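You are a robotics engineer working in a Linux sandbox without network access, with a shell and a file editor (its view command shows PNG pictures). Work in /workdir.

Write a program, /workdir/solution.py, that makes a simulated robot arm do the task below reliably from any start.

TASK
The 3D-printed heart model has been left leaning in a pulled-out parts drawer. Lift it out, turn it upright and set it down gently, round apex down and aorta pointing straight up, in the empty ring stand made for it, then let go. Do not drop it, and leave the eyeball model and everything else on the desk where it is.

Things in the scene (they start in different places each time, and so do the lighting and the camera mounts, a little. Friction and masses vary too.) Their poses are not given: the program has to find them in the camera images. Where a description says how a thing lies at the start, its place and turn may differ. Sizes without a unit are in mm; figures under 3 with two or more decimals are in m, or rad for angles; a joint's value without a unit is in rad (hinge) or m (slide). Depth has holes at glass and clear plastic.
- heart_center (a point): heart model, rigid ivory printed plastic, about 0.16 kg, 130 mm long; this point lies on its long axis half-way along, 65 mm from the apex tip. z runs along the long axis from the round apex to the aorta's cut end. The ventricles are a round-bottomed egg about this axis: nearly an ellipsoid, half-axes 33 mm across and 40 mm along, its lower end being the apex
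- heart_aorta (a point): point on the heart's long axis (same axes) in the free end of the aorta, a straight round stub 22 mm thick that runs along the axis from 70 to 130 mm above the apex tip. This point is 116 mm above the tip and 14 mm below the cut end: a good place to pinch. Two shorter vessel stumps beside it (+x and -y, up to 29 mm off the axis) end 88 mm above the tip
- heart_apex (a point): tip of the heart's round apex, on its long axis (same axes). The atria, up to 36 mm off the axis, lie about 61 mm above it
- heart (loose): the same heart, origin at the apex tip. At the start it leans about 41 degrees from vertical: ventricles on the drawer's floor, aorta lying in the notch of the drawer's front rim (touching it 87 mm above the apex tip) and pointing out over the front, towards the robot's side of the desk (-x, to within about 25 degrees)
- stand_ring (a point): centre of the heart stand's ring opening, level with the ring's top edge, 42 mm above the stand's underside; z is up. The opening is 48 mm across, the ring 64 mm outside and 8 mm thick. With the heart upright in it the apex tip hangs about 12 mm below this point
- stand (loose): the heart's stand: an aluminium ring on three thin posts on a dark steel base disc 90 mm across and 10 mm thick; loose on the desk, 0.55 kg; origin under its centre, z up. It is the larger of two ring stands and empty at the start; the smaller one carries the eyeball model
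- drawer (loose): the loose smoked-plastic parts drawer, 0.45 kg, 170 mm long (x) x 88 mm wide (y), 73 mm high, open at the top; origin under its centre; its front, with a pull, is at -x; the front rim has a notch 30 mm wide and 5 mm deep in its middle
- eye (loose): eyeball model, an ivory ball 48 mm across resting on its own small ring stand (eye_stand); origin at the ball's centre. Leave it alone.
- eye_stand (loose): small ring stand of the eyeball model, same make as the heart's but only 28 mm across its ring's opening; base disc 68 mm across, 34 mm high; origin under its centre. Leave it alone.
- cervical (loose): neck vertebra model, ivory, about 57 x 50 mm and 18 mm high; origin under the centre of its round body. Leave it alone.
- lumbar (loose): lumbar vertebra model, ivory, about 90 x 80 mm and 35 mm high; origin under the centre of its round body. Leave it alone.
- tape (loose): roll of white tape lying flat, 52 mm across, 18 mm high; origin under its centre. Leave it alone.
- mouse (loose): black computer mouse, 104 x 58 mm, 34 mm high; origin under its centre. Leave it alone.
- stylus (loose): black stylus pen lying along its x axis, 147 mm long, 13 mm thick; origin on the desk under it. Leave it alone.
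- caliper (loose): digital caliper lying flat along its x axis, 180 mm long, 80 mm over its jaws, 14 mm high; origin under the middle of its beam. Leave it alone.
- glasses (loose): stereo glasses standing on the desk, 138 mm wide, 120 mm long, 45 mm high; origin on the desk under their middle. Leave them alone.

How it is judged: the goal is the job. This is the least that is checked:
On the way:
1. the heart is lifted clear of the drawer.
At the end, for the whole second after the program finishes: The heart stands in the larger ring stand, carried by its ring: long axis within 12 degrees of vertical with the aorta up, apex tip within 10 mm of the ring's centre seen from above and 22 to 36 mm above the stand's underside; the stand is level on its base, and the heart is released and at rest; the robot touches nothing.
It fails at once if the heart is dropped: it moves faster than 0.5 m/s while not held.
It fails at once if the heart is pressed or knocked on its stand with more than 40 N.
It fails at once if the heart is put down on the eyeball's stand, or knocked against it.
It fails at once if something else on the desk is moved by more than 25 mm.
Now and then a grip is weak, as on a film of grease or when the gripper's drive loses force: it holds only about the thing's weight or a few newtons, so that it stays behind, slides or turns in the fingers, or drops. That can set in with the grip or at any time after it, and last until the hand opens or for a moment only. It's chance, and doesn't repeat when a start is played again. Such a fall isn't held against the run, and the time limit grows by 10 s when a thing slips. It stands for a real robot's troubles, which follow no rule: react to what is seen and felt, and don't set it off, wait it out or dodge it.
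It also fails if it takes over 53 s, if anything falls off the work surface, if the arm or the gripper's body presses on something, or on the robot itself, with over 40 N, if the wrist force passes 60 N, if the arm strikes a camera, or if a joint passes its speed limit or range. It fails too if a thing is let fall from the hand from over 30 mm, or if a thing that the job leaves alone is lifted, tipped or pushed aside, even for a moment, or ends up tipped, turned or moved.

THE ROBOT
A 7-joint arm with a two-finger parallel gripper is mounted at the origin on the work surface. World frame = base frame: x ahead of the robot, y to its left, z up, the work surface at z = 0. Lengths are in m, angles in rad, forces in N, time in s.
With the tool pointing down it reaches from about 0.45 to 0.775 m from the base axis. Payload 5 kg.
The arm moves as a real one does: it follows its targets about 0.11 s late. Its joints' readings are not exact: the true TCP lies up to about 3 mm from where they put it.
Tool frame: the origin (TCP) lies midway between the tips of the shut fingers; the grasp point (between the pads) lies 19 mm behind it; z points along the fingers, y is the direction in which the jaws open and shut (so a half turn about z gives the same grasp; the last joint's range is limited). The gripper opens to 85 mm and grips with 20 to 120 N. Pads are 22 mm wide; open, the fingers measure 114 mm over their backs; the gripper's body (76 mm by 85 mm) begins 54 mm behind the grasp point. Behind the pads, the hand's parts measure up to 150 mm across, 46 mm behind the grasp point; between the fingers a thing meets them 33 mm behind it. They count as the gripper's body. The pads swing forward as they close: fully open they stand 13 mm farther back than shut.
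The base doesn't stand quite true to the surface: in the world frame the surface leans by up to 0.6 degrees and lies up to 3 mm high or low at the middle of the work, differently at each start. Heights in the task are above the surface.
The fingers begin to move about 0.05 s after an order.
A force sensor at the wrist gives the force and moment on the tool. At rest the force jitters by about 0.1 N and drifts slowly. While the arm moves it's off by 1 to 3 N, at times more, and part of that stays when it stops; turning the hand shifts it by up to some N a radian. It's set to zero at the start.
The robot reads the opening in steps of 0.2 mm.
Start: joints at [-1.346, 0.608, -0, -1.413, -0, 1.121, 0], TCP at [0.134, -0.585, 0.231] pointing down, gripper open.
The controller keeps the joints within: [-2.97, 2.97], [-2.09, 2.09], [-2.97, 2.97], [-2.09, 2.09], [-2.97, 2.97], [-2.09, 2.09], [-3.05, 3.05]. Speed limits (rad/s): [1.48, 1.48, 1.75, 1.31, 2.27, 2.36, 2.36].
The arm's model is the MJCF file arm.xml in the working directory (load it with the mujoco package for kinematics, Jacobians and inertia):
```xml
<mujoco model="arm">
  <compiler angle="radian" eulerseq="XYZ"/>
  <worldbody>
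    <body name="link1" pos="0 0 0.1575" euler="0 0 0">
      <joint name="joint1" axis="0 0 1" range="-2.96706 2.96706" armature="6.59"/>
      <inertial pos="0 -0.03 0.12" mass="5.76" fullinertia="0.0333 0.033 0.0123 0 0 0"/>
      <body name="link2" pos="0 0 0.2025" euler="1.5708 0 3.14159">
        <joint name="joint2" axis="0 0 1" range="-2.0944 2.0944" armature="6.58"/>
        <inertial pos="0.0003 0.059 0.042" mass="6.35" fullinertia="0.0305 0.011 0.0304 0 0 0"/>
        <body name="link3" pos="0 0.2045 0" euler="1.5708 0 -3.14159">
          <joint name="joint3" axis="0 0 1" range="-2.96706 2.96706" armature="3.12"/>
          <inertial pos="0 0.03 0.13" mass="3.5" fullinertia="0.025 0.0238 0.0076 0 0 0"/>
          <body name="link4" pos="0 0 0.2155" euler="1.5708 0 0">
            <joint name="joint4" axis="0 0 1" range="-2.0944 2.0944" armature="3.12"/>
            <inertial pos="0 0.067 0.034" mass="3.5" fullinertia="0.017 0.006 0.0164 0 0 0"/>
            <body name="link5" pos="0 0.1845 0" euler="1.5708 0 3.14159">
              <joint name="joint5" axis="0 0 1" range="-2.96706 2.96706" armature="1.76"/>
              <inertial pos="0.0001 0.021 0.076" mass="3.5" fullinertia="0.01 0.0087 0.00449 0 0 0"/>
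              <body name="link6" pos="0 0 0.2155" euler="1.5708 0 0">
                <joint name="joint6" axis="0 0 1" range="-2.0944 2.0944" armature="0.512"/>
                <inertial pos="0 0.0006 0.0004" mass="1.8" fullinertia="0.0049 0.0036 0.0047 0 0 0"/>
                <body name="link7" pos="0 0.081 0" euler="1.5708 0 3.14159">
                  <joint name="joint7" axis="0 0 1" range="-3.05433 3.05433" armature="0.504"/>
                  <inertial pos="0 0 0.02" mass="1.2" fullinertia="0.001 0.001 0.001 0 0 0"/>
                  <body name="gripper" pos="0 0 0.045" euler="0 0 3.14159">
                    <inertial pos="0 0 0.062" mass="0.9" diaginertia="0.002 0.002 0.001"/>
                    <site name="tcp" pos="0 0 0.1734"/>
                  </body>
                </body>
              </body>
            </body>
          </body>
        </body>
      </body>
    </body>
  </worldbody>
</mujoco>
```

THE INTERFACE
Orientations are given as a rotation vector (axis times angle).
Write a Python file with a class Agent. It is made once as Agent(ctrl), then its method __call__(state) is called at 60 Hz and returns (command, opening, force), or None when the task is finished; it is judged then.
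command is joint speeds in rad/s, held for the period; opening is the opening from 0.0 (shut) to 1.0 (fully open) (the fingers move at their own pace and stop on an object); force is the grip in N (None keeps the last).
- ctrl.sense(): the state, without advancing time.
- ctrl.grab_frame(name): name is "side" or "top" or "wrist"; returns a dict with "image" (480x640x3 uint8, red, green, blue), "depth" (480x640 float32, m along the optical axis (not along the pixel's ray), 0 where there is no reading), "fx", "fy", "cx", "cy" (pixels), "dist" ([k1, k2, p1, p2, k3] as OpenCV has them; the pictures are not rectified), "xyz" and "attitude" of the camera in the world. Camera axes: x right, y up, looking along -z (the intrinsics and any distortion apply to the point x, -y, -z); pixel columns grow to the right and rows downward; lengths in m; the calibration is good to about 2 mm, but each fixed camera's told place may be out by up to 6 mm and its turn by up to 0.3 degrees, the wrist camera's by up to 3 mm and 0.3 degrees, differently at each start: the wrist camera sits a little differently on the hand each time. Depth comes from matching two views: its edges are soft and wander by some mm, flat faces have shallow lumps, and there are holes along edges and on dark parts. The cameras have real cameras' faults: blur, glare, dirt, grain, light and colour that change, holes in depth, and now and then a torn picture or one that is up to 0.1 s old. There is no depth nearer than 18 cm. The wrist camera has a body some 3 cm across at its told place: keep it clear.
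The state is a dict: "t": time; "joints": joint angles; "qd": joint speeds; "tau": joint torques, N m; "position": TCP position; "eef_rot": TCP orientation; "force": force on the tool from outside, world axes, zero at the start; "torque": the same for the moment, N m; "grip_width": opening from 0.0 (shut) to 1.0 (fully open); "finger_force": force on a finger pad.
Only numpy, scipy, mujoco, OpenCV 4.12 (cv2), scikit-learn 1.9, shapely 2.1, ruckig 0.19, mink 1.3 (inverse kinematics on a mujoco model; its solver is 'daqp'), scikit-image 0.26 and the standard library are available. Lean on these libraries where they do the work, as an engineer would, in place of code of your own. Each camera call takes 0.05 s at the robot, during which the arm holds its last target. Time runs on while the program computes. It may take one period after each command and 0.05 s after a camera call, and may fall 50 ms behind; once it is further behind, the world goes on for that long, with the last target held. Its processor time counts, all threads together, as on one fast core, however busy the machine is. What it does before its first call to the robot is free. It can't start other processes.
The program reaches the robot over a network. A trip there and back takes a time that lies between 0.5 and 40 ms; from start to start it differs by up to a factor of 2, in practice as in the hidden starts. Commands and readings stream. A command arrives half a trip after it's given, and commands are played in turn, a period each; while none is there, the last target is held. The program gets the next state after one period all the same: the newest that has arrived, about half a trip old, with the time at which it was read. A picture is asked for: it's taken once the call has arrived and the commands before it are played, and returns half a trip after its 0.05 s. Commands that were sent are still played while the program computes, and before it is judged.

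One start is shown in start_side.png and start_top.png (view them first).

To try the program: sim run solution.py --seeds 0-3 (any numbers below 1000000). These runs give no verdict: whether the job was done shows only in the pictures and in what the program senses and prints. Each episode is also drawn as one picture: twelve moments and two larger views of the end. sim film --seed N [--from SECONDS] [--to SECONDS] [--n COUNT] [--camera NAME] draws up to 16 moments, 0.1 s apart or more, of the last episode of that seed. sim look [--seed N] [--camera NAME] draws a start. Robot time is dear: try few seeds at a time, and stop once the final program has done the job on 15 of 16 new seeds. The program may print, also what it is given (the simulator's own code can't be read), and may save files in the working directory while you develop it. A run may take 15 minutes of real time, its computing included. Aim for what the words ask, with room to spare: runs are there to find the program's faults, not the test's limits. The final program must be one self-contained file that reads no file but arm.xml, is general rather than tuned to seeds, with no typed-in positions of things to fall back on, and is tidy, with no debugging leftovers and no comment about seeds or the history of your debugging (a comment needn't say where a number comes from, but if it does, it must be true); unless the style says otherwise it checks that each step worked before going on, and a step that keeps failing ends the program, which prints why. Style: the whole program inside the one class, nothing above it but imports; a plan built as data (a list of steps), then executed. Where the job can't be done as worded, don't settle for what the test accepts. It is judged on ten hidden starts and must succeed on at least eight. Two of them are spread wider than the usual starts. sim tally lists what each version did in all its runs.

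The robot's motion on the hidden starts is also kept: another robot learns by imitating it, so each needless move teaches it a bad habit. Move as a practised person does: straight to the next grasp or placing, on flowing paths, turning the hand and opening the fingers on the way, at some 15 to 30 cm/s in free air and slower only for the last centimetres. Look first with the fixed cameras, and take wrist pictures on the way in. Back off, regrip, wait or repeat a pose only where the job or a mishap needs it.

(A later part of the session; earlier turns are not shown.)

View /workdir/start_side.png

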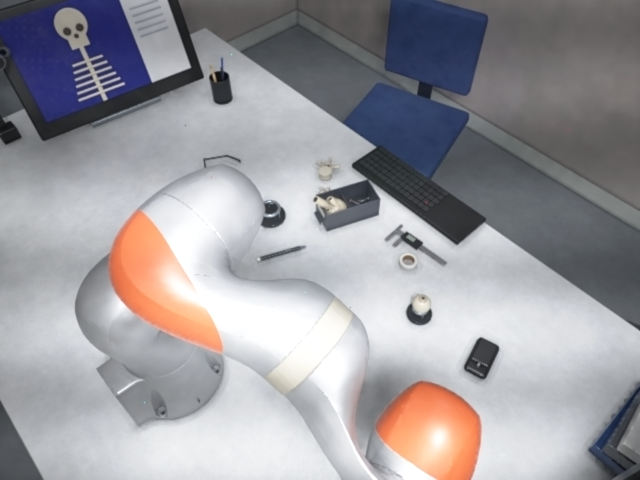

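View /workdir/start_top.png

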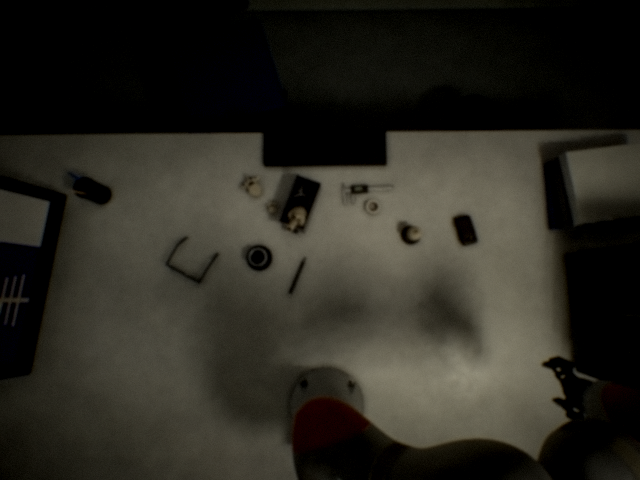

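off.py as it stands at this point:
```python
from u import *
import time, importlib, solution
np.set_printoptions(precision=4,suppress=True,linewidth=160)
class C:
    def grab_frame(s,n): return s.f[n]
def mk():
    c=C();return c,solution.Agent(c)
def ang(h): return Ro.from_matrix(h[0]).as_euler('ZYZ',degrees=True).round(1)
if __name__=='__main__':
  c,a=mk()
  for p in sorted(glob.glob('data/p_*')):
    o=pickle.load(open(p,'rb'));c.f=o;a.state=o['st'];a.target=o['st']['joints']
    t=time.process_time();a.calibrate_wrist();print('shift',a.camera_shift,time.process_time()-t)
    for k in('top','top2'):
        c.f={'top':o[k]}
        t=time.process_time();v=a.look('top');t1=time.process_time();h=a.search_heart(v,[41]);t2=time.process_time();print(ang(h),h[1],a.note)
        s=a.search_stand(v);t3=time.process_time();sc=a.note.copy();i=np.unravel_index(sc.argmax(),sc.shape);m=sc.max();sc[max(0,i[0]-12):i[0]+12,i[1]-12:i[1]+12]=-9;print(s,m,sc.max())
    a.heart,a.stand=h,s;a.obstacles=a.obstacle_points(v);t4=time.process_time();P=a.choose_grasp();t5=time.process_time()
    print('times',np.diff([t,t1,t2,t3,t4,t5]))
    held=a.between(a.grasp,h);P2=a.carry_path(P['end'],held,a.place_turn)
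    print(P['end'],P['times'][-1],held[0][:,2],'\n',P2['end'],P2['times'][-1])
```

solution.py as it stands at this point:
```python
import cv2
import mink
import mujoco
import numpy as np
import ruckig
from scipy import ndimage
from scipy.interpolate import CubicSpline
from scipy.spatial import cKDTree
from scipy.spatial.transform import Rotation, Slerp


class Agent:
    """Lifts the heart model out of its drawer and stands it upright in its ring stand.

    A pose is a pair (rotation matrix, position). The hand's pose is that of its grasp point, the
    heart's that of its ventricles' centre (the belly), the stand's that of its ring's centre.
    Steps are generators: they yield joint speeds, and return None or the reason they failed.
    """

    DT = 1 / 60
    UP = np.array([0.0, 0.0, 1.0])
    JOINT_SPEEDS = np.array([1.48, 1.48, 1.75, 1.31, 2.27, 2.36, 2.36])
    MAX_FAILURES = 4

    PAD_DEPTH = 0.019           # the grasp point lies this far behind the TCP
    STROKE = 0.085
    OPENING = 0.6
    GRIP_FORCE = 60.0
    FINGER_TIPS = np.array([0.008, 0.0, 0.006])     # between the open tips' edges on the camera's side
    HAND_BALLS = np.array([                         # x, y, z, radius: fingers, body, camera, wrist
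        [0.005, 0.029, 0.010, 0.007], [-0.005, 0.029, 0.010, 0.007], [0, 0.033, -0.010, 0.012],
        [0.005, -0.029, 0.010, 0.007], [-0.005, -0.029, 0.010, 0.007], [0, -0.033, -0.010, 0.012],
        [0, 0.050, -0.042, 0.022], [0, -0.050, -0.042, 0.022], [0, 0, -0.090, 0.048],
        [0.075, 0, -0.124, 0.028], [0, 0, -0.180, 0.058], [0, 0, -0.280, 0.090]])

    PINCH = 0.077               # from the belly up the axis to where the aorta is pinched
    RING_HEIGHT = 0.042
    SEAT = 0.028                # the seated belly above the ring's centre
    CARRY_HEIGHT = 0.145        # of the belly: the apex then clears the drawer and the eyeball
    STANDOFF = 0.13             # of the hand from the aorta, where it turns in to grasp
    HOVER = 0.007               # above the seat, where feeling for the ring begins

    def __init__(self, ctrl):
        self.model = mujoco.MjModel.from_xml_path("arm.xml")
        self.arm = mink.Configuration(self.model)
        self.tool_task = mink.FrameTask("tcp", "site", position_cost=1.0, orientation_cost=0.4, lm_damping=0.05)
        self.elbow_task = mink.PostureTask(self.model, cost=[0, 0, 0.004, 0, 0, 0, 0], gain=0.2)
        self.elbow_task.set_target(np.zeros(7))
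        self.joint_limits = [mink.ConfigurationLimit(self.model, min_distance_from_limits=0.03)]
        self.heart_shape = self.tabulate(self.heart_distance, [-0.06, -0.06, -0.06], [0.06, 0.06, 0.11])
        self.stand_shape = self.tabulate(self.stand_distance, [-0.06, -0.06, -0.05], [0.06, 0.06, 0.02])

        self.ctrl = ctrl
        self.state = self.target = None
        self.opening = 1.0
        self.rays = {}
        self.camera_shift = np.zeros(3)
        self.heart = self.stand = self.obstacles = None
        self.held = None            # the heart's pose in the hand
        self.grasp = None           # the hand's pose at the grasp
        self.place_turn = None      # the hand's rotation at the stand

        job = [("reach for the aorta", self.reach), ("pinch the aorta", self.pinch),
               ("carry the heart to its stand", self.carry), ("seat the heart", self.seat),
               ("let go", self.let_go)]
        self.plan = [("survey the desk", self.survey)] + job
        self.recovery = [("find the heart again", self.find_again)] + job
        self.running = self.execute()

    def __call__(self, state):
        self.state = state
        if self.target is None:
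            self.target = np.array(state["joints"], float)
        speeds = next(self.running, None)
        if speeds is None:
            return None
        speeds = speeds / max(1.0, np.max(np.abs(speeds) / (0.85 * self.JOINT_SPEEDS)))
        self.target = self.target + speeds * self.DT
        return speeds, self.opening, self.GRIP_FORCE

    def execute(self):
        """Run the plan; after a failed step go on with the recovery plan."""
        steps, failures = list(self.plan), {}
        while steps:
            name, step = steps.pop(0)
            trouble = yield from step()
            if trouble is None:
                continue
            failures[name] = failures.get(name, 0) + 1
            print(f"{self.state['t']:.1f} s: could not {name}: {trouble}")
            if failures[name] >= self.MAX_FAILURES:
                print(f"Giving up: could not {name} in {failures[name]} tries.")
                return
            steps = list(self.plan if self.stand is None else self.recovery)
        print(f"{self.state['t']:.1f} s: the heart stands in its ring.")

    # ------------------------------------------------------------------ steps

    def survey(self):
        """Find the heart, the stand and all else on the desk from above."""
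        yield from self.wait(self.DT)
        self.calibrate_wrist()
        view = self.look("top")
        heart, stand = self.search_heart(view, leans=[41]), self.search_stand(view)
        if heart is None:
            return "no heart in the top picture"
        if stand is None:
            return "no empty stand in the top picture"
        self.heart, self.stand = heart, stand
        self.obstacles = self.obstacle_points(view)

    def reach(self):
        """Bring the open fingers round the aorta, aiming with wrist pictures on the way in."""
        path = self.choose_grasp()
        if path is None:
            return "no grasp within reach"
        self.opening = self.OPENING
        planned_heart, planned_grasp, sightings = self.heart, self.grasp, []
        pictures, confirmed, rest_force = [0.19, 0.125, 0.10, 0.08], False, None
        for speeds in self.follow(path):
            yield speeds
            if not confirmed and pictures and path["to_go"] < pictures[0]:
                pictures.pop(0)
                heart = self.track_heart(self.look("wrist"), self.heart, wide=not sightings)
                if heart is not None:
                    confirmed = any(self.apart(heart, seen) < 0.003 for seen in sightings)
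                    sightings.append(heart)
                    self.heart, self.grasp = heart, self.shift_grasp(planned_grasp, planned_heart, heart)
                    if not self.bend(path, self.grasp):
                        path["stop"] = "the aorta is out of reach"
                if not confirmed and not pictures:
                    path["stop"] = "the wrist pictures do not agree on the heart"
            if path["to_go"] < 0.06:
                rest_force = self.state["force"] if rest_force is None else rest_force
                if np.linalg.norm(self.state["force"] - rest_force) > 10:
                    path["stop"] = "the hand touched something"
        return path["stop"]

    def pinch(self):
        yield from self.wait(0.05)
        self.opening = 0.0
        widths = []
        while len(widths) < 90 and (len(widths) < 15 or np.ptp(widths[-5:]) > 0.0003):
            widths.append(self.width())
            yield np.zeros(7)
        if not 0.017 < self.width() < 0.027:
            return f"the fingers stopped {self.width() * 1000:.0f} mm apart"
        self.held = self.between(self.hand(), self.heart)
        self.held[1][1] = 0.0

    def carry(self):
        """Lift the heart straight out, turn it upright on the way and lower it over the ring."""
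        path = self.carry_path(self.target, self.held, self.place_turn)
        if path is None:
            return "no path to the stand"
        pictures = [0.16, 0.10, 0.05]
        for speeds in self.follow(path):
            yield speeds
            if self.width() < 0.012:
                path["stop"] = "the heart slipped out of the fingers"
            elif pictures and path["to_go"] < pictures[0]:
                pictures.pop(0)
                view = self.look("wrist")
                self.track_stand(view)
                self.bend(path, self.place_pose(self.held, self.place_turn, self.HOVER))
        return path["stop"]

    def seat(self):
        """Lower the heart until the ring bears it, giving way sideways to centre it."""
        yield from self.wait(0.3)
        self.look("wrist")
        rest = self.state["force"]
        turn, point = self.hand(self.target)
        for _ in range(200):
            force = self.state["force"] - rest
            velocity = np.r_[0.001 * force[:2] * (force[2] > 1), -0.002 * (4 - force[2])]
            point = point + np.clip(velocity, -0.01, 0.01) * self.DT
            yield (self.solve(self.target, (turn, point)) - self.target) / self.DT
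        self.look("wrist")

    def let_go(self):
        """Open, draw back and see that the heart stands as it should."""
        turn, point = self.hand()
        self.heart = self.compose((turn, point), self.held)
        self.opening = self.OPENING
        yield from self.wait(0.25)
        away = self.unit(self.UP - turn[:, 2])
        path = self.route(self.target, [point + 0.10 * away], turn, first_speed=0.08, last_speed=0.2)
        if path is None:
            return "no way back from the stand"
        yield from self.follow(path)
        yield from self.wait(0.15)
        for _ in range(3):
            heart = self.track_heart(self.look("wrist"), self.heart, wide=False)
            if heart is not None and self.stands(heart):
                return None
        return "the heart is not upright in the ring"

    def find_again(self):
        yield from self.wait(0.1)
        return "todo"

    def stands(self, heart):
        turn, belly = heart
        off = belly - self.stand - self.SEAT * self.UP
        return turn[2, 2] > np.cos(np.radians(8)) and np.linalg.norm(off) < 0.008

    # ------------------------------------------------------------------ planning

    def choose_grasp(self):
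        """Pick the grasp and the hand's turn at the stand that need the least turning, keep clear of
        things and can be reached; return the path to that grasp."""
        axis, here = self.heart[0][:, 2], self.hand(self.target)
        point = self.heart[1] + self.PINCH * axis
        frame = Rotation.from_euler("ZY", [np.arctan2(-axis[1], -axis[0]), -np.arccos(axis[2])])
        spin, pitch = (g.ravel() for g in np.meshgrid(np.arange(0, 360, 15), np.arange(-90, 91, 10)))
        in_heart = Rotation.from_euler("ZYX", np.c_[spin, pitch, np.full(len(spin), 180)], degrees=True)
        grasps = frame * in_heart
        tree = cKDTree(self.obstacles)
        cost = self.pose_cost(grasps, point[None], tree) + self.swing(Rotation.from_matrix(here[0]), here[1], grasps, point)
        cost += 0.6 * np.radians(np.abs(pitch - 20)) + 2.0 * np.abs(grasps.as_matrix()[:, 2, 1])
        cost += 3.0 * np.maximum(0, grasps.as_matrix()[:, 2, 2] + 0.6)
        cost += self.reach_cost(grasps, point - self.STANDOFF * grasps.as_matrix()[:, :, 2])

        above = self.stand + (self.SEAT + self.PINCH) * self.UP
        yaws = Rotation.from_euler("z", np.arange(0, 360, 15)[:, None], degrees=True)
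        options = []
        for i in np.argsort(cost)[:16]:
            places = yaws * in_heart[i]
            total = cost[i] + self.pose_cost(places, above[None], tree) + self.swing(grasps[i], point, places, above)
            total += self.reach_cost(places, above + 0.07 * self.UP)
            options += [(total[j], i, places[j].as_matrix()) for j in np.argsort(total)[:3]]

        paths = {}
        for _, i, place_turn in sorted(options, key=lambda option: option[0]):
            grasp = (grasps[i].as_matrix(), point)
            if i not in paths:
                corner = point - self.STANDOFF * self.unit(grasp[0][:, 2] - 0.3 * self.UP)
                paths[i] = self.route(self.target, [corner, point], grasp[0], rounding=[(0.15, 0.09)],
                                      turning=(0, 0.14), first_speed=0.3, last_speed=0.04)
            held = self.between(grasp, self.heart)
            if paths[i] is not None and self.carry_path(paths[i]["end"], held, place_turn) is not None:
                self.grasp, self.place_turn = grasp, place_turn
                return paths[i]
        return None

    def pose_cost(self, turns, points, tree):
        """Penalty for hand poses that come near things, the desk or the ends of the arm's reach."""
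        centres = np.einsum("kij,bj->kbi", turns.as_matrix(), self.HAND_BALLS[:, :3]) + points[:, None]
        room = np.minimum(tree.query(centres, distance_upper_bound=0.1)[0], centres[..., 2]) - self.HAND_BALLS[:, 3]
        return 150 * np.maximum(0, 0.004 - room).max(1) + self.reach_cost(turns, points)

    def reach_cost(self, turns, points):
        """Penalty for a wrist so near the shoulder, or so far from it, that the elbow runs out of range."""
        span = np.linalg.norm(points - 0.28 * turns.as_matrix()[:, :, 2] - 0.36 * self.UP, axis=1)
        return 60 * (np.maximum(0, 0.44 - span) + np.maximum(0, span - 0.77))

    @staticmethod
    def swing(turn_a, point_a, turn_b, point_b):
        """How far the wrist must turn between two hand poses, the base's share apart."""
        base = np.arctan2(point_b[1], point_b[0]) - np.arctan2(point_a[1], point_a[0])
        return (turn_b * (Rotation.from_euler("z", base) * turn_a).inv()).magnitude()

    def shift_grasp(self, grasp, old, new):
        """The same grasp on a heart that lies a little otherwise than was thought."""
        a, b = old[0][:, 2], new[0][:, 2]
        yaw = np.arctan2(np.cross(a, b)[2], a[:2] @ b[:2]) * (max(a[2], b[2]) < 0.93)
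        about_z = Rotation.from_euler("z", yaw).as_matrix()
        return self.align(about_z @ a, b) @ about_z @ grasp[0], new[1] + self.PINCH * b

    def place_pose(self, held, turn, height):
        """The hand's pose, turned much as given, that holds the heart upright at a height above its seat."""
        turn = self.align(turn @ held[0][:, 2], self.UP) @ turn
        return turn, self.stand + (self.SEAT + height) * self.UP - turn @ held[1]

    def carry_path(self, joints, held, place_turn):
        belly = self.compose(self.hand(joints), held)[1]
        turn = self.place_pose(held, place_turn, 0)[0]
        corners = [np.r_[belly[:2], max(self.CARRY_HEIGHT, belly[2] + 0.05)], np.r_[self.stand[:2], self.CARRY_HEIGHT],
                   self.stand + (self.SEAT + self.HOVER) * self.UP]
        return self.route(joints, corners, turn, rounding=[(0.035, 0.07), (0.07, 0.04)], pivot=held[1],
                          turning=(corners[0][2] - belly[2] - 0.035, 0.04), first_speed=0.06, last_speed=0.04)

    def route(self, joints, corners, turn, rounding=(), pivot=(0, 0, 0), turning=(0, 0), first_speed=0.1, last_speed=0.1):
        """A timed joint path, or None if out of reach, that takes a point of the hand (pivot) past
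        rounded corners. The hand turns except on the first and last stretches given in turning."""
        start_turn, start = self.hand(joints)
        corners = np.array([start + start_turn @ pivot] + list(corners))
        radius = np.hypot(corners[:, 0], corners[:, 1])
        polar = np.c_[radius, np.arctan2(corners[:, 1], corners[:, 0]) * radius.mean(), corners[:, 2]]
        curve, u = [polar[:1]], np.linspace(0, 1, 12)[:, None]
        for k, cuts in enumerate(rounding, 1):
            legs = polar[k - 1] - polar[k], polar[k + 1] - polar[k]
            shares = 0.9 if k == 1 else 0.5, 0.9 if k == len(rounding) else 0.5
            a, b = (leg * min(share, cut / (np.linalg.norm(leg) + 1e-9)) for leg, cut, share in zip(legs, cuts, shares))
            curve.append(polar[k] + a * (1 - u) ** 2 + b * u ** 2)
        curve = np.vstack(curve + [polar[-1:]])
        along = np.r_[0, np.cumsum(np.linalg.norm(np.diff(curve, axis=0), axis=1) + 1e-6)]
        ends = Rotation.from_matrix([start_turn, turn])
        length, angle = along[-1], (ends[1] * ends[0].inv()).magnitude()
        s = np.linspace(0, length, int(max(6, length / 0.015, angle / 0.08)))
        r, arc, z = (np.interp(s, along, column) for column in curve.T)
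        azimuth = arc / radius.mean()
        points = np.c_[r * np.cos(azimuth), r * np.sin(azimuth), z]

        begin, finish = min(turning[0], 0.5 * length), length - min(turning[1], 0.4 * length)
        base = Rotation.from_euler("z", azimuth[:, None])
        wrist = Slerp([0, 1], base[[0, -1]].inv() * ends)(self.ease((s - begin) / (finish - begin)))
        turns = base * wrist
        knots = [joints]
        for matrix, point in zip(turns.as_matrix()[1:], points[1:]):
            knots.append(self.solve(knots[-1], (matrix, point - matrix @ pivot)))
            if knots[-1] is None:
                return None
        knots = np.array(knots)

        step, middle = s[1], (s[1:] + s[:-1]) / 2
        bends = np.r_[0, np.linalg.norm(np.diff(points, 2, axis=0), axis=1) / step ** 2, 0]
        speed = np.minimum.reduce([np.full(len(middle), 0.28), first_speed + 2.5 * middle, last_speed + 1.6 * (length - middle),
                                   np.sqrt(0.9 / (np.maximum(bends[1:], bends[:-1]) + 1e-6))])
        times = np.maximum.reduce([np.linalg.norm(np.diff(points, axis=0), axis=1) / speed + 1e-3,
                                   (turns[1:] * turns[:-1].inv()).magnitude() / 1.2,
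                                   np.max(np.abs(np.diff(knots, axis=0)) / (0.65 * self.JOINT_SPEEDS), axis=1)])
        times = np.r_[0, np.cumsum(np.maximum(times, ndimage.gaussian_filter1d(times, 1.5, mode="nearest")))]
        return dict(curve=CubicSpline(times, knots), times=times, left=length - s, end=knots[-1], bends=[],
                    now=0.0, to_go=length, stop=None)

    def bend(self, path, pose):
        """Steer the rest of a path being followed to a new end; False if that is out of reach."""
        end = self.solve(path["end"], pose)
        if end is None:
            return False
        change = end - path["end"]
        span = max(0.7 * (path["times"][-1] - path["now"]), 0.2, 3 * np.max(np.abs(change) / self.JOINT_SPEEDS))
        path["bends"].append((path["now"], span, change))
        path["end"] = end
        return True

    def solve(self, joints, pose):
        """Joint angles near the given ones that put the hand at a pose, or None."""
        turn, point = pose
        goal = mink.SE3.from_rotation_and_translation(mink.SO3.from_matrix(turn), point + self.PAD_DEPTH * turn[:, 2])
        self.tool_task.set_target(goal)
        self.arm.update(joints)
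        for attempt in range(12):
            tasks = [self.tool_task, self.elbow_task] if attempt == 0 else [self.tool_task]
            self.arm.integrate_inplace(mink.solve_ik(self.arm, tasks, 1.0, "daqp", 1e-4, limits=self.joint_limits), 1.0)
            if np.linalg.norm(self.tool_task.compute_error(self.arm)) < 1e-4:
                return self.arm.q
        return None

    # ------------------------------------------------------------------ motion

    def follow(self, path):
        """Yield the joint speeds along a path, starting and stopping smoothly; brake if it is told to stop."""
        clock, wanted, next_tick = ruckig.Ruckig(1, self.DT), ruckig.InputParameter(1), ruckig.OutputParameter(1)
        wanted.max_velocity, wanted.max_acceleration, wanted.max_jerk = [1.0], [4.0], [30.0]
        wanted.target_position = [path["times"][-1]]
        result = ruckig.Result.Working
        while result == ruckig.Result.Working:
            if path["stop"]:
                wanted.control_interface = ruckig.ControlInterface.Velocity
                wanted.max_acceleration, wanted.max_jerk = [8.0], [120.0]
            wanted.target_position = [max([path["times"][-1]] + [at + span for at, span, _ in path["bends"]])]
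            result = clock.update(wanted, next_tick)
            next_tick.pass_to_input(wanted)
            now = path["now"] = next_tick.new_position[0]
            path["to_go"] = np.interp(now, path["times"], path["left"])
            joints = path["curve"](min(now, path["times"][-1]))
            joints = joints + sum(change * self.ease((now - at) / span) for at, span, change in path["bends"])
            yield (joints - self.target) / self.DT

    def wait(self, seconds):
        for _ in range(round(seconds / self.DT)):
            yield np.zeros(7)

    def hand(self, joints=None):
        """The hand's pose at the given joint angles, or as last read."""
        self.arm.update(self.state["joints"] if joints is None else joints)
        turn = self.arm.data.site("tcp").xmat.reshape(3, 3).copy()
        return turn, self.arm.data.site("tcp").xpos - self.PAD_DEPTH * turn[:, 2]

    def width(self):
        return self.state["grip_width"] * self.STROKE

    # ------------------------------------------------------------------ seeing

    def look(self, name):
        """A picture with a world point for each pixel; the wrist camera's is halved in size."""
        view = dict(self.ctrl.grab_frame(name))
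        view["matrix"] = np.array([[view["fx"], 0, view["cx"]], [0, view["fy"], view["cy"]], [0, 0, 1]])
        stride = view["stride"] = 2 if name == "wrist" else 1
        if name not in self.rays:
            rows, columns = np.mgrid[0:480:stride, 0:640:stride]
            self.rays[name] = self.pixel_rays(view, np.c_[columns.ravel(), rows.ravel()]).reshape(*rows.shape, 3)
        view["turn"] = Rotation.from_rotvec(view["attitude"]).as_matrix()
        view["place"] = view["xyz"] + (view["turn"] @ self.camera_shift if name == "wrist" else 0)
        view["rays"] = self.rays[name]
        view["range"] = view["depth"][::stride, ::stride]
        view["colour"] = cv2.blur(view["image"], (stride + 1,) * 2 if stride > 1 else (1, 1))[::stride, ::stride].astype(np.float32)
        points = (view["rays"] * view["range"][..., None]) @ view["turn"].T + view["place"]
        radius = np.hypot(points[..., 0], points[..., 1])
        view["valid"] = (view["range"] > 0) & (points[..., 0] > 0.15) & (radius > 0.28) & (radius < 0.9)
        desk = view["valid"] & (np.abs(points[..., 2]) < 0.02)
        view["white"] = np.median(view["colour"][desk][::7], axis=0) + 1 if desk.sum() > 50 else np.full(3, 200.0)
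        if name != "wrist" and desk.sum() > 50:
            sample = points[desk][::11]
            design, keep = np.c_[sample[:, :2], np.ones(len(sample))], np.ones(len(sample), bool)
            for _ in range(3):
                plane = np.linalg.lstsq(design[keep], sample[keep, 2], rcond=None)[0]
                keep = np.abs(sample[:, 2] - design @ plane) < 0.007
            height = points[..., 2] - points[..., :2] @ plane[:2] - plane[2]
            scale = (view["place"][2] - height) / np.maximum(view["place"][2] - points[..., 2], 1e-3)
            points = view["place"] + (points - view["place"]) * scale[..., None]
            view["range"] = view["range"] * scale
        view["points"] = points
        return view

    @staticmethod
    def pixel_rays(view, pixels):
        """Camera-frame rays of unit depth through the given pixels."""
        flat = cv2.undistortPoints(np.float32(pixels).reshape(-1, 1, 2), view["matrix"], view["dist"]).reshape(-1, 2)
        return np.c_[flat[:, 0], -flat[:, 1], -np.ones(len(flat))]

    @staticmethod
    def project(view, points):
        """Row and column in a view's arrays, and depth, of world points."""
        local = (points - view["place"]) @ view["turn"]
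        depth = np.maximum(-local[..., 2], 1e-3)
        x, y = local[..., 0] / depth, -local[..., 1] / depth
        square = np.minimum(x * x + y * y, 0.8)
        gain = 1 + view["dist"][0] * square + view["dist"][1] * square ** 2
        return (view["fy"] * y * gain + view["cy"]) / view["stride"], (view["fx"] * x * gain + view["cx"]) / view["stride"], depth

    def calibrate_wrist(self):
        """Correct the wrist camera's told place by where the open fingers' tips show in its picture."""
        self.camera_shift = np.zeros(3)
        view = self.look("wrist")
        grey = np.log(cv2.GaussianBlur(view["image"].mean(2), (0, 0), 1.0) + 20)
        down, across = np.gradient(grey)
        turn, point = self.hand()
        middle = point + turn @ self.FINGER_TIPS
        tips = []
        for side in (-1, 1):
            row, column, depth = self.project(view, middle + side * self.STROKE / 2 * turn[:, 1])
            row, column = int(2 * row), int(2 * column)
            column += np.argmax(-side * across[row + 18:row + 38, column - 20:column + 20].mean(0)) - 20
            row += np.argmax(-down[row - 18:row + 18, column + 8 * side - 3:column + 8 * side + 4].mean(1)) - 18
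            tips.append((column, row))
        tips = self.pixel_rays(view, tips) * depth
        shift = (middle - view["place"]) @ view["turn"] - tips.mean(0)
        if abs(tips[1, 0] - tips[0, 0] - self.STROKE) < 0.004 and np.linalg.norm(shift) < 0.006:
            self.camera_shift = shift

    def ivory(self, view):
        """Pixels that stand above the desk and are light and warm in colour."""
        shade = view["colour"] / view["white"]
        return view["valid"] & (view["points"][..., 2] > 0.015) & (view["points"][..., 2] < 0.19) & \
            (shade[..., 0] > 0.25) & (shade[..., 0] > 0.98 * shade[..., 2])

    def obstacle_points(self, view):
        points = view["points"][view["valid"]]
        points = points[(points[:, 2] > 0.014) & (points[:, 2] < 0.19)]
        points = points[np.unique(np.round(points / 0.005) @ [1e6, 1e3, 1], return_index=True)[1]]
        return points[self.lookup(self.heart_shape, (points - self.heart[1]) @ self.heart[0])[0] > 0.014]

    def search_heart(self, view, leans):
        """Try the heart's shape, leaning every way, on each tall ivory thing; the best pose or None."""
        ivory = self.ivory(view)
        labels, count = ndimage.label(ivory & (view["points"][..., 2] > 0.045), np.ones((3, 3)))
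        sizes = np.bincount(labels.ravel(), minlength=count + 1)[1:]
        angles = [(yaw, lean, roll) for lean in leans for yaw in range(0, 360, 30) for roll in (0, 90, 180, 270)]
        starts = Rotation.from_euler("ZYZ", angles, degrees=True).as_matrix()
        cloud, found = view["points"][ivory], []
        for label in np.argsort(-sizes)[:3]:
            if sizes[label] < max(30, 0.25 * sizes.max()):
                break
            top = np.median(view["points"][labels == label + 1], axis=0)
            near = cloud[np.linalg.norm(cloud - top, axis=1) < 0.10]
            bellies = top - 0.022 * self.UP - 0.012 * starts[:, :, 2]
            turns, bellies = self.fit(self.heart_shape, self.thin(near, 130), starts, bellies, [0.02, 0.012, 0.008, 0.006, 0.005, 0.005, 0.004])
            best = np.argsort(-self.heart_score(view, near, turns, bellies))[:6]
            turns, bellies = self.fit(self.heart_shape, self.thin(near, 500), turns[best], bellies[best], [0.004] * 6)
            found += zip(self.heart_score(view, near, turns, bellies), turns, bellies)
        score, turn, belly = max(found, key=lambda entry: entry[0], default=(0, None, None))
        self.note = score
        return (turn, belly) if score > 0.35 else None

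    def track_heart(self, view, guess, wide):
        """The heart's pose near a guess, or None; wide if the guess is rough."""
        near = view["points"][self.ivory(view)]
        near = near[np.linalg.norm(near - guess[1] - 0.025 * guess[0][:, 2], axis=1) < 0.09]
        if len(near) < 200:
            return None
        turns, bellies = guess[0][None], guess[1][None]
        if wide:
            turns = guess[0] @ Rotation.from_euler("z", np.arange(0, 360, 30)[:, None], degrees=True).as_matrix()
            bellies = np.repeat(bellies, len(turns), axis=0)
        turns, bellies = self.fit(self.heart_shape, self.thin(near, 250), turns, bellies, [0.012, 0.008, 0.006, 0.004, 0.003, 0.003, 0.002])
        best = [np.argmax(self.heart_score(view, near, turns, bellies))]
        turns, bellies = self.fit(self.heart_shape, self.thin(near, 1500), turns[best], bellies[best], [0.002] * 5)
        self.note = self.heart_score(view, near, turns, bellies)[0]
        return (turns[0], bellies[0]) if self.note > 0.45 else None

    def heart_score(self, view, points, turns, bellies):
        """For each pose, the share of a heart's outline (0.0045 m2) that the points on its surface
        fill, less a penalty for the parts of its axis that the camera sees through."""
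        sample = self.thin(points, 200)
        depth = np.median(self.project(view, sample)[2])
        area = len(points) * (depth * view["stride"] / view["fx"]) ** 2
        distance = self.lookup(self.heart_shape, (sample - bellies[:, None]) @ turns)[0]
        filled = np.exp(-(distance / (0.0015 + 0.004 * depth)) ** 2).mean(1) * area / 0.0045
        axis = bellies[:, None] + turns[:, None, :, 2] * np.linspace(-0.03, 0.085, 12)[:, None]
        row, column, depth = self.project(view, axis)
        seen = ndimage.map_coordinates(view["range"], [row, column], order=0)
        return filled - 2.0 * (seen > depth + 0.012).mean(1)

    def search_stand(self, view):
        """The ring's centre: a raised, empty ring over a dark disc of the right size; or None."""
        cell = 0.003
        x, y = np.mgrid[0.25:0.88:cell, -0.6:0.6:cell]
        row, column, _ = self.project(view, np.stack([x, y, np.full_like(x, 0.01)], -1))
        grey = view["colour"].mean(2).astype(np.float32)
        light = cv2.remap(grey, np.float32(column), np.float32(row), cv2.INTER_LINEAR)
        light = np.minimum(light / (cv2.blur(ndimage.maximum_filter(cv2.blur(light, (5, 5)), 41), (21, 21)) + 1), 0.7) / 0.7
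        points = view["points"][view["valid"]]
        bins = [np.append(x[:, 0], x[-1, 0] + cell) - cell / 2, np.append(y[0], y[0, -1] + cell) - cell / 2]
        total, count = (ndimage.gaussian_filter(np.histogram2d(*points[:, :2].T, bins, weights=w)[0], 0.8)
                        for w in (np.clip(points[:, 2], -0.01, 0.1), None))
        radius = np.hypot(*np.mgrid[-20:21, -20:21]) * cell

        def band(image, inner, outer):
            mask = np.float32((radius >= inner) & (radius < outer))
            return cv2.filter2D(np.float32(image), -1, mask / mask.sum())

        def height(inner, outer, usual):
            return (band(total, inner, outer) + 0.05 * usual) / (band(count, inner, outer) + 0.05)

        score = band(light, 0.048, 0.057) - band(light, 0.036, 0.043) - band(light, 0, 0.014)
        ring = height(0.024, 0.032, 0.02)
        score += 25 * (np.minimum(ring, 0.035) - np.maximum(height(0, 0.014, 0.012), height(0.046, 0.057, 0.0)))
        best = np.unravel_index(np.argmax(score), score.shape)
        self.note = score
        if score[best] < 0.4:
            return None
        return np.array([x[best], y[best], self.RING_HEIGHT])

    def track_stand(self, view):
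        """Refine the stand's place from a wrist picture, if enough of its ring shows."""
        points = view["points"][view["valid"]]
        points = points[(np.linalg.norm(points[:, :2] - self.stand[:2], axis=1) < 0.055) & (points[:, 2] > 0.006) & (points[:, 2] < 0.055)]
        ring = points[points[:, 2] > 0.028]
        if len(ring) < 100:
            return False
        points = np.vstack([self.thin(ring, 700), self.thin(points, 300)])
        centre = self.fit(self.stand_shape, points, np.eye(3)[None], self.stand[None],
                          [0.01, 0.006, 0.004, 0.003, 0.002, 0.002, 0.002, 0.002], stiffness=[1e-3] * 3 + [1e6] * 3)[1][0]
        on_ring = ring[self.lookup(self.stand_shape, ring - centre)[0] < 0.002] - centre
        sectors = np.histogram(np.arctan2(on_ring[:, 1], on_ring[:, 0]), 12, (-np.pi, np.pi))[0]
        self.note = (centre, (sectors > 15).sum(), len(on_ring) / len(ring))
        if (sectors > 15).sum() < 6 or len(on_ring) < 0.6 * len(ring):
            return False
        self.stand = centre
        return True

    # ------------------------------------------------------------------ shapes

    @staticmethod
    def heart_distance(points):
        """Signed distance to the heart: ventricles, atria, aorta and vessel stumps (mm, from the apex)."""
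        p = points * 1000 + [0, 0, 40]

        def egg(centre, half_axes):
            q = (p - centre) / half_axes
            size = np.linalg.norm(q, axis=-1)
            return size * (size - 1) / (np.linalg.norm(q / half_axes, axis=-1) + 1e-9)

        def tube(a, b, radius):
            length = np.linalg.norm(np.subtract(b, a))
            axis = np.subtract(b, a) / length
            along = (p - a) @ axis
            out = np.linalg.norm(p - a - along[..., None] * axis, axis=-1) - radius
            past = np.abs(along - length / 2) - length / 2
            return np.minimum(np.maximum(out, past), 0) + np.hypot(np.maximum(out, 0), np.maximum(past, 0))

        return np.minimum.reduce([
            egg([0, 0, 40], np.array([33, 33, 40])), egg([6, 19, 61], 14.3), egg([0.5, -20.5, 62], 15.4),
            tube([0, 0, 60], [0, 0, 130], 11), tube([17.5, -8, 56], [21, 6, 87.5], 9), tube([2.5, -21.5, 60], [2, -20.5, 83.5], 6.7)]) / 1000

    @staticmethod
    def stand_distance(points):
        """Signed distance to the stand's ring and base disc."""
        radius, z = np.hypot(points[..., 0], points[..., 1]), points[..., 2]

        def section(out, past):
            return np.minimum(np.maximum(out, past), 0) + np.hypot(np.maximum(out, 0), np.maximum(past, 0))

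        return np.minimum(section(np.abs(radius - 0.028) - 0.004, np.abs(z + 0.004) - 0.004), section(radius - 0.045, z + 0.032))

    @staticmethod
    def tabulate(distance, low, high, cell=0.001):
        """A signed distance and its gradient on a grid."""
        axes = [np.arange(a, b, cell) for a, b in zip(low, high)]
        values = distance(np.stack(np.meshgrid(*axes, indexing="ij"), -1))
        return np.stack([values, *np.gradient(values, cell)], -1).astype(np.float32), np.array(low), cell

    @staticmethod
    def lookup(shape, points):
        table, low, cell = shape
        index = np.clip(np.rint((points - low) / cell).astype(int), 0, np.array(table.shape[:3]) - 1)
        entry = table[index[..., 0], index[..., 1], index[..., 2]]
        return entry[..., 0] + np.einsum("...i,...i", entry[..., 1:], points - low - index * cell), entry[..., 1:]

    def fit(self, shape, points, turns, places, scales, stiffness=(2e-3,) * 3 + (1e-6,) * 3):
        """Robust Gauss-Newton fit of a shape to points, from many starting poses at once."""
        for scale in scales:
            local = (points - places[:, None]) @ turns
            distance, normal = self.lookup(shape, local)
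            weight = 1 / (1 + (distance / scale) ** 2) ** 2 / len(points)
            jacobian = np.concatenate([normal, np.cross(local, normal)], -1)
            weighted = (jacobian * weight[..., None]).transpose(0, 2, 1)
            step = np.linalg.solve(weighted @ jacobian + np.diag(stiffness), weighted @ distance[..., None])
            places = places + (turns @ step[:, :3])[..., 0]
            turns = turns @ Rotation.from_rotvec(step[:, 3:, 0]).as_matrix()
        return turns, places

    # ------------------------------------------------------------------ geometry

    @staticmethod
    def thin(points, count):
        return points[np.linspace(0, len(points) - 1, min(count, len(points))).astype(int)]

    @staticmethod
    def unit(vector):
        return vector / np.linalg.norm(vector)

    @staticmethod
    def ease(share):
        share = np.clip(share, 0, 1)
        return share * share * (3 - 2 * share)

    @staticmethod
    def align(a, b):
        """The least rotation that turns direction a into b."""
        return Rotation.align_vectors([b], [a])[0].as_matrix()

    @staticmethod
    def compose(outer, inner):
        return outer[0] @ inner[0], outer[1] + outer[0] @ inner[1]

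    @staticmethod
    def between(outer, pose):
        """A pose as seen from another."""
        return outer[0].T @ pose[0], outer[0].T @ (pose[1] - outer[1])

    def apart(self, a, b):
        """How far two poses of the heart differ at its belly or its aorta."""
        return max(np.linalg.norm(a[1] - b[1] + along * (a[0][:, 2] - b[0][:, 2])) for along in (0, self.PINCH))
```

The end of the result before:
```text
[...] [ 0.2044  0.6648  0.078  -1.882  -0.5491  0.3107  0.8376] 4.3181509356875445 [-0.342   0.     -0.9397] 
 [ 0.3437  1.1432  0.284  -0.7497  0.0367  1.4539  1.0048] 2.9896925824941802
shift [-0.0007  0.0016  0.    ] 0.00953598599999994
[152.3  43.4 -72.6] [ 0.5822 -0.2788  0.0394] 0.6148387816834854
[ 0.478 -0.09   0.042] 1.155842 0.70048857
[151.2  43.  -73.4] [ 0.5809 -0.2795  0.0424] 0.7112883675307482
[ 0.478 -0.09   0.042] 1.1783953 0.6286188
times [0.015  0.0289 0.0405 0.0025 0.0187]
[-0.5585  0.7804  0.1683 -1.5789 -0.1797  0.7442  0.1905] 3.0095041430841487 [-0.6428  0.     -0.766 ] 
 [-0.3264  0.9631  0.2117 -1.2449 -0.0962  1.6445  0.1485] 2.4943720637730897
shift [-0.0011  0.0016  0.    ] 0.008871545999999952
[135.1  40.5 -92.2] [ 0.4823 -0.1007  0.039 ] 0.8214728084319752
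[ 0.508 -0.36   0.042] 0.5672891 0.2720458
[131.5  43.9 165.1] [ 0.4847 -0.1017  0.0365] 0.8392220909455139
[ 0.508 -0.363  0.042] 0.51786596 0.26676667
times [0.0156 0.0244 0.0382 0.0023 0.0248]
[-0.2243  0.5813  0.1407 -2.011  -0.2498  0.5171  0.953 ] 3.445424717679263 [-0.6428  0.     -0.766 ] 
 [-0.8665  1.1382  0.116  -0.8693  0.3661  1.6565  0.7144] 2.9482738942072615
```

```bash
cd /workdir; cat > t.py <<'E'
from off import *
c,a=mk();rows=[]
for p in sorted(glob.glob('data/p_*')):
    o=pickle.load(open(p,'rb'));c.f=o;v=a.look('top');a.search_stand(v)
    x, y = np.mgrid[0.25:0.88:.003, -0.6:0.6:.003]
    r,cc,_=a.project(v,np.stack([x,y,x*0+.01],-1))
    im=cv2.remap(bgr(v),cc.astype('f4'),r.astype('f4'),1)
    rows.append(np.hstack([im,cv2.applyColorMap(np.clip(a.note*128+100,0,255).astype('u1'),cv2.COLORMAP_TURBO)]))
cv2.imwrite('a.png',cv2.resize(np.vstack(rows),None,fx=2,fy=2))
E
python t.py
```

View /workdir/a.png

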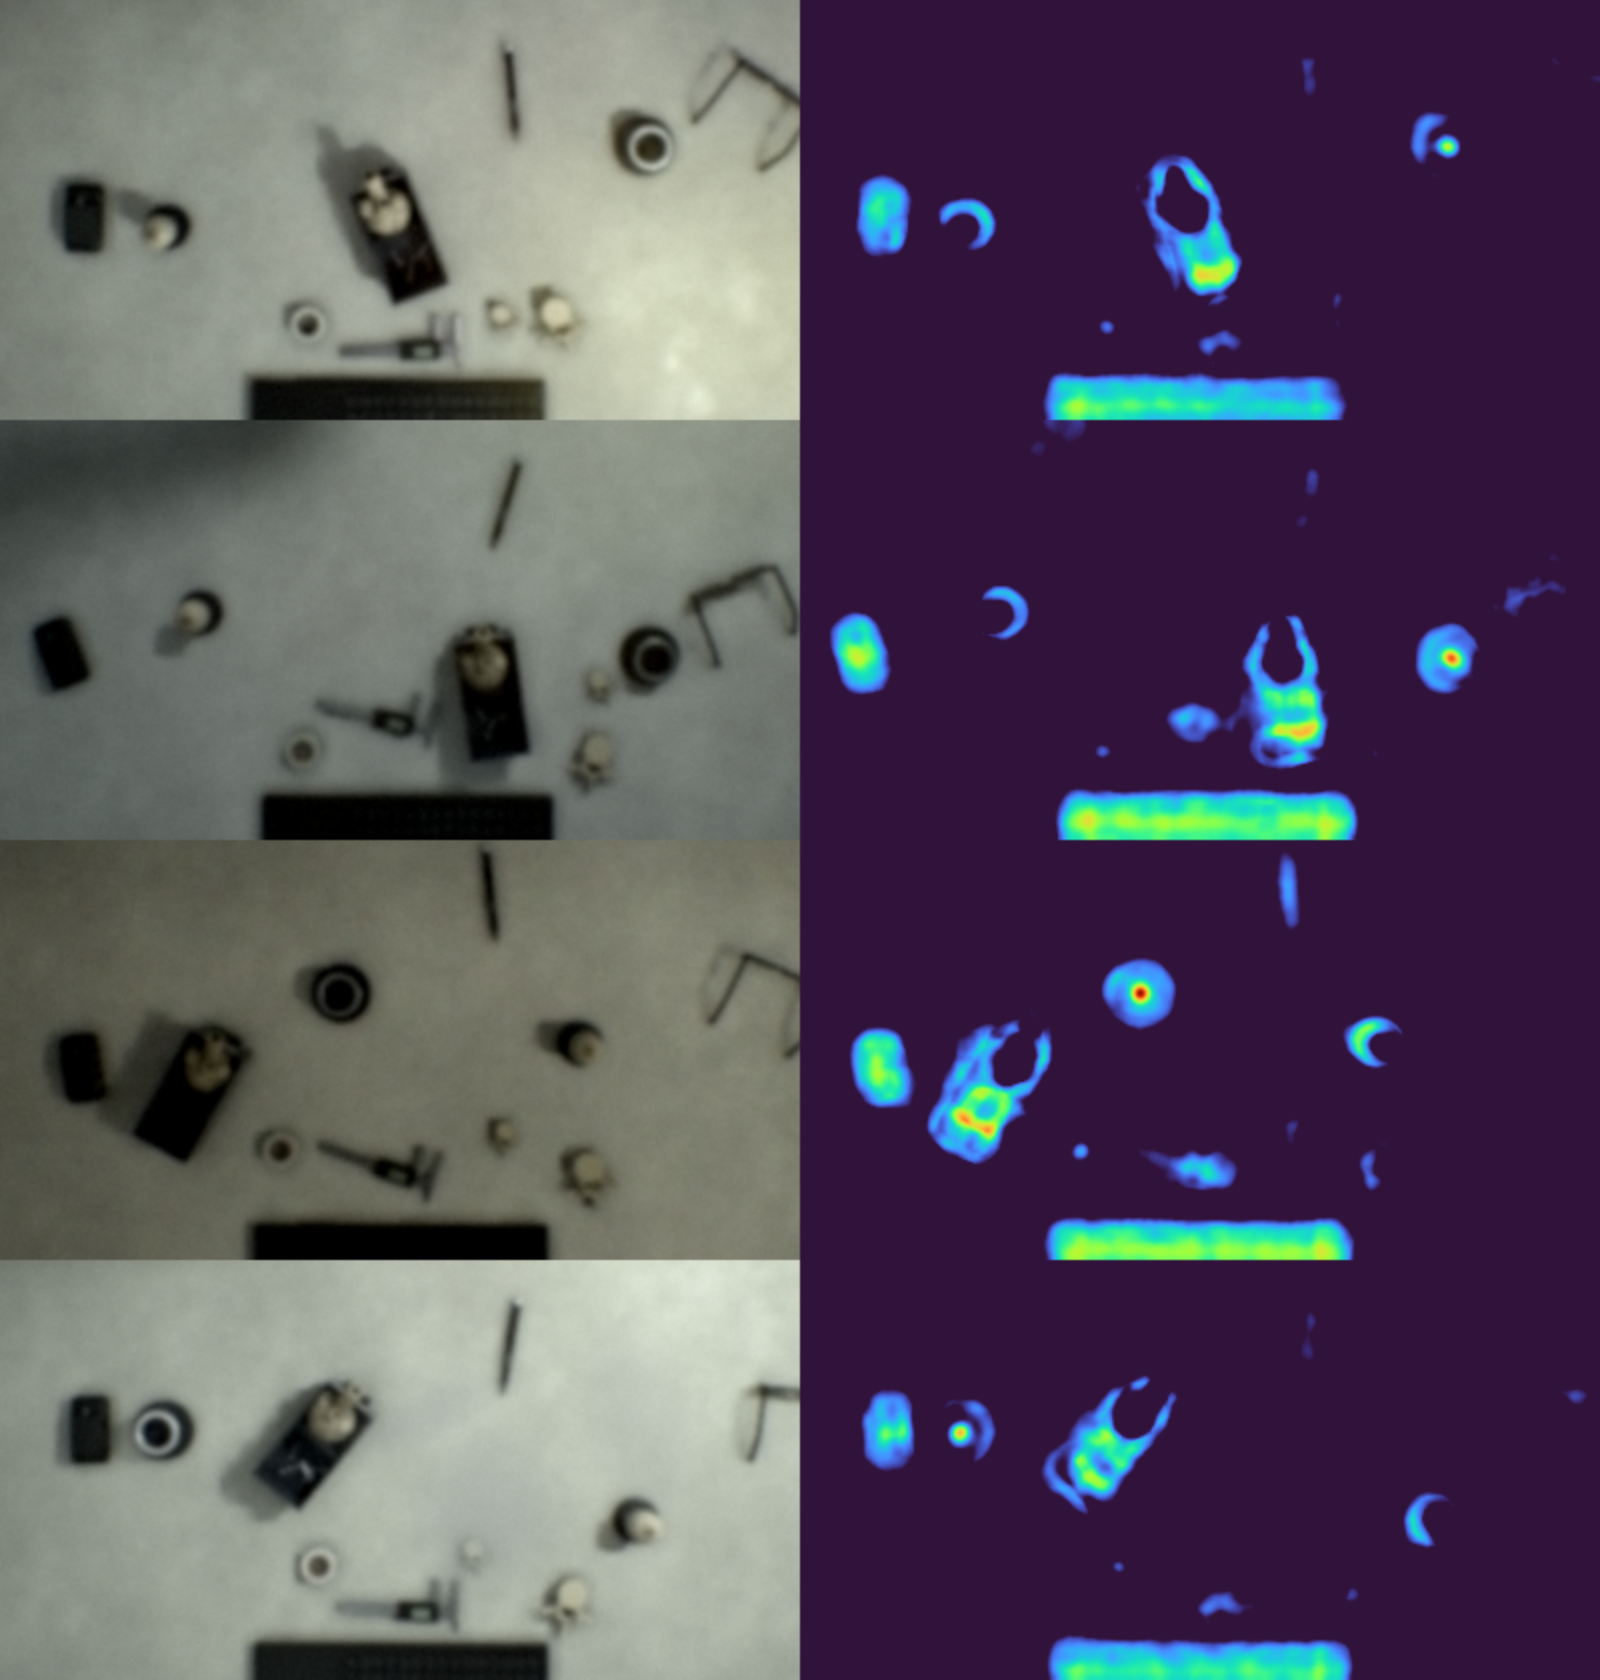

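```bash
cd /workdir; cat > ed.py <<'E'
import re
def method(name,new,f='solution.py'):
    s=open(f).read()
    m=re.search(r'    def '+name+r'\(.*?(?=\n\n    (def |@|# ---)|\Z)',s,re.S)
    open(f,'w').write(s[:m.start()]+new.strip('\n')+s[m.end():])
def sub(a,b,f='solution.py'):
    s=open(f).read(); assert s.count(a)==1,(a,s.count(a)); open(f,'w').write(s.replace(a,b))
E
cat > e1.py <<'E'
from ed import *
method('search_stand','''
    def search_stand(self, view):
        """The centre of a light, raised ring of the right size over a dark disc, or None."""
        cell = 0.003
        x, y = np.mgrid[0.25:0.88:cell, -0.6:0.6:cell]
        row, column, _ = self.project(view, np.stack([x, y, np.full_like(x, self.RING_HEIGHT)], -1))
        light = cv2.remap(view["colour"].mean(2), np.float32(column), np.float32(row), cv2.INTER_LINEAR)
        light = light / (cv2.blur(ndimage.maximum_filter(cv2.blur(light, (5, 5)), 41), (21, 21)) + 1) + 0.03
        points = view["points"][view["valid"]]
        bins = [np.append(x[:, 0], x[-1, 0] + cell) - cell / 2, np.append(y[0], y[0, -1] + cell) - cell / 2]
        total, count = (ndimage.gaussian_filter(np.histogram2d(*points[:, :2].T, bins, weights=weights)[0], 0.8)
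                        for weights in (points[:, 2], None))
        height = (total + 0.02 * 0.012) / (count + 0.02)
        centres = np.argwhere(cv2.blur(light, (9, 9)) < 0.55)
        if not len(centres):
            return None
        angles = np.linspace(0, 2 * np.pi, 16, endpoint=False)

        def around(image, radius):
            places = centres.T[:, :, None] + radius / cell * np.array([np.cos(angles), np.sin(angles)])[:, None]
            return ndimage.map_coordinates(image, places, order=1, mode="nearest")

        ring = around(height, 0.028)
        cues = [np.clip(np.log(around(light, 0.028) / around(light, 0.016)), -0.6, 0.6) / 0.6,
                np.clip(np.minimum(ring, 0.08 - ring) - np.maximum(around(height, 0.010), around(height, 0.052)), -0.015, 0.015) / 0.015,
                np.clip(around(light, 0.058) - around(light, 0.038), -0.3, 0.3) / 0.3]
        score = sum(np.sort(cue, axis=1)[:, 1:11].mean(1) for cue in cues)
        best = tuple(centres[np.argmax(score)])
        self.note = (score.max(), score[np.linalg.norm(centres - best, axis=1) > 10].max())
        return np.array([x[best], y[best], self.RING_HEIGHT]) if score.max() > 0.9 else None
''')
sub("sc=a.note.copy();i=np.unravel_index(sc.argmax(),sc.shape);m=sc.max();sc[max(0,i[0]-12):i[0]+12,i[1]-12:i[1]+12]=-9;print(s,m,sc.max())","print(s,a.note)",'off.py')
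E
python e1.py; OMP_NUM_THREADS=1 python off.py
cat > dbg.txt <<'E'


import pickle, time, os
Base = Agent
class Agent(Base):
    def __init__(s, ctrl):
        super().__init__(ctrl); s.fr=[]; s.log=[]; s.ev=[]; s.step=''
        np.set_printoptions(precision=4,suppress=True,linewidth=200)
        def wrap(n,f):
            def g():
                s.step=n; print('[%.2f] %s'%(s.state['t'],n)); r=yield from f(); return r
            return n,g
        s.plan=[wrap(*x) for x in s.plan]; s.recovery=[wrap(*x) for x in s.recovery]
        s.name='data/r_%s_%d.pkl'%(TAG,time.time()*1000); print(s.name)
    def look(s,n):
        v=super().look(n)
        s.fr.append(dict({k:v[k] for k in ('image','depth','fx','fy','cx','cy','dist','xyz','attitude')},cam=n,step=s.step,st=s.ctrl.sense(),held=s.held,heart=s.heart,stand=s.stand,shift=s.camera_shift))
        return v
    def p(s,h): return None if h is None else (Rotation.from_matrix(h[0]).as_euler('ZYZ',degrees=True).round(1),(h[1]*1000).round(1))
    def track_heart(s,*a,**k):
        h=super().track_heart(*a,**k); print('   heart',s.p(h),np.round(getattr(s,'note',0),2) if np.isscalar(getattr(s,'note',0)) else ''); return h
    def search_heart(s,*a,**k):
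        h=super().search_heart(*a,**k); print('   search',s.p(h)); return h
    def track_stand(s,*a,**k):
        h=super().track_stand(*a,**k); print('   stand',h,getattr(s,'note','')); return h
    def search_stand(s,*a,**k):
        h=super().search_stand(*a,**k); print('   search stand',h,getattr(s,'note','')); return h
    def track_held(s,*a,**k):
        h=super().track_held(*a,**k); print('   held',None if h is None else (np.degrees(np.arctan2(-h[0][0,2],-h[0][2,2])).round(1),(h[1]*1000).round(1)),'was',np.degrees(np.arctan2(-s.held[0][0,2],-s.held[0][2,2])).round(1),(s.held[1]*1000).round(1),getattr(s,'note','')); return h
    def __call__(s,st):
        r=super().__call__(st)
        s.log.append((st,s.target.copy(),s.step))
        if r is None: pickle.dump((s.fr,s.log),open(s.name,'wb'))
        return r
E
cat > go.sh <<'E'
# usage: go.sh tag seeds [extra]
( cat solution.py; echo "TAG='$1'"; cat dbg.txt; [ -n "$3" ] && cat $3 ) > dbg.py
sim run dbg.py --seeds $2
E
```

```text
shift [-0.0004  0.0002  0.    ] 0.016823543999999968
[-160.9   46.1  -95.2] [ 0.5585 -0.0237  0.0392] 0.8296108646621637
[0.469 0.366 0.042] (np.float64(2.3867112347705435), np.float64(1.2952384715331455))
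[-155.    44.6  168.4] [ 0.5604 -0.0228  0.0366] 0.7642788497149448
[0.469 0.366 0.042] (np.float64(2.6214646037902503), np.float64(1.2588235716917653))
times [0.0168 0.0274 0.0351 0.0024 0.0235]
[-0.4461  0.6455  0.3462 -1.9693 -0.1701  0.3516 -0.4697] 3.5531397533195586 [-0.5    0.    -0.866] 
 [ 0.6319  1.036   0.3139 -1.0345 -0.4858  1.604  -0.3362] 3.1862344568491197
shift [0.0016 0.0011 0.    ] 0.009426015999999926
[175.2  38.4 167.9] [0.6109 0.1185 0.0366] 0.6836355715161521
[0.604 0.375 0.042] (np.float64(2.5461536955982327), np.float64(1.2940334425541673))
[175.5  39.8 167.6] [0.6101 0.1156 0.037 ] 0.7131977262489355
[0.604 0.375 0.042] (np.float64(2.5357277286889293), np.float64(1.3949169546233169))
times [0.0148 0.0263 0.0388 0.0023 0.0284]
[ 0.2044  0.6648  0.078  -1.882  -0.5491  0.3107  0.8376] 4.3181509356875445 [-0.342   0.     -0.9397] 
 [ 0.3437  1.1432  0.284  -0.7497  0.0367  1.4539  1.0048] 2.9896925824941802
shift [-0.0007  0.0016  0.    ] 0.00943298700000006
[152.3  43.4 -72.6] [ 0.5822 -0.2788  0.0394] 0.6148387816834854
[ 0.478 -0.09   0.042] (np.float64(2.9876973082965943), np.float64(1.2027758429563695))
[151.2  43.  -73.4] [ 0.5809 -0.2795  0.0424] 0.7112883675307482
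[ 0.478 -0.09   0.042] (np.float64(3.0), np.float64(1.2305126820369623))
times [0.0155 0.0261 0.0408 0.0024 0.0185]
[-0.5585  0.7804  0.1683 -1.5789 -0.1797  0.7442  0.1905] 3.0095041430841487 [-0.6428  0.     -0.766 ] 
 [-0.3264  0.9631  0.2117 -1.2449 -0.0962  1.6445  0.1485] 2.4943720637730897
shift [-0.0011  0.0016  0.    ] 0.009073796999999661
[135.1  40.5 -92.2] [ 0.4823 -0.1007  0.039 ] 0.8214728084319752
[ 0.508 -0.357  0.042] (np.float64(2.6167311244509177), np.float64(1.1328667684191256))
[131.5  43.9 165.1] [ 0.4847 -0.1017  0.0365] 0.8392220909455139
[ 0.508 -0.357  0.042] (np.float64(2.3376134277261884), np.float64(1.3600710929517839))
times [0.015  0.0277 0.0363 0.0025 0.0239]
[-0.2243  0.5813  0.1407 -2.011  -0.2498  0.5171  0.953 ] 3.445424717679263 [-0.6428  0.     -0.766 ] 
 [-0.8624  1.126   0.1165 -0.8943  0.3686  1.6423  0.7142] 2.917371313510727
```

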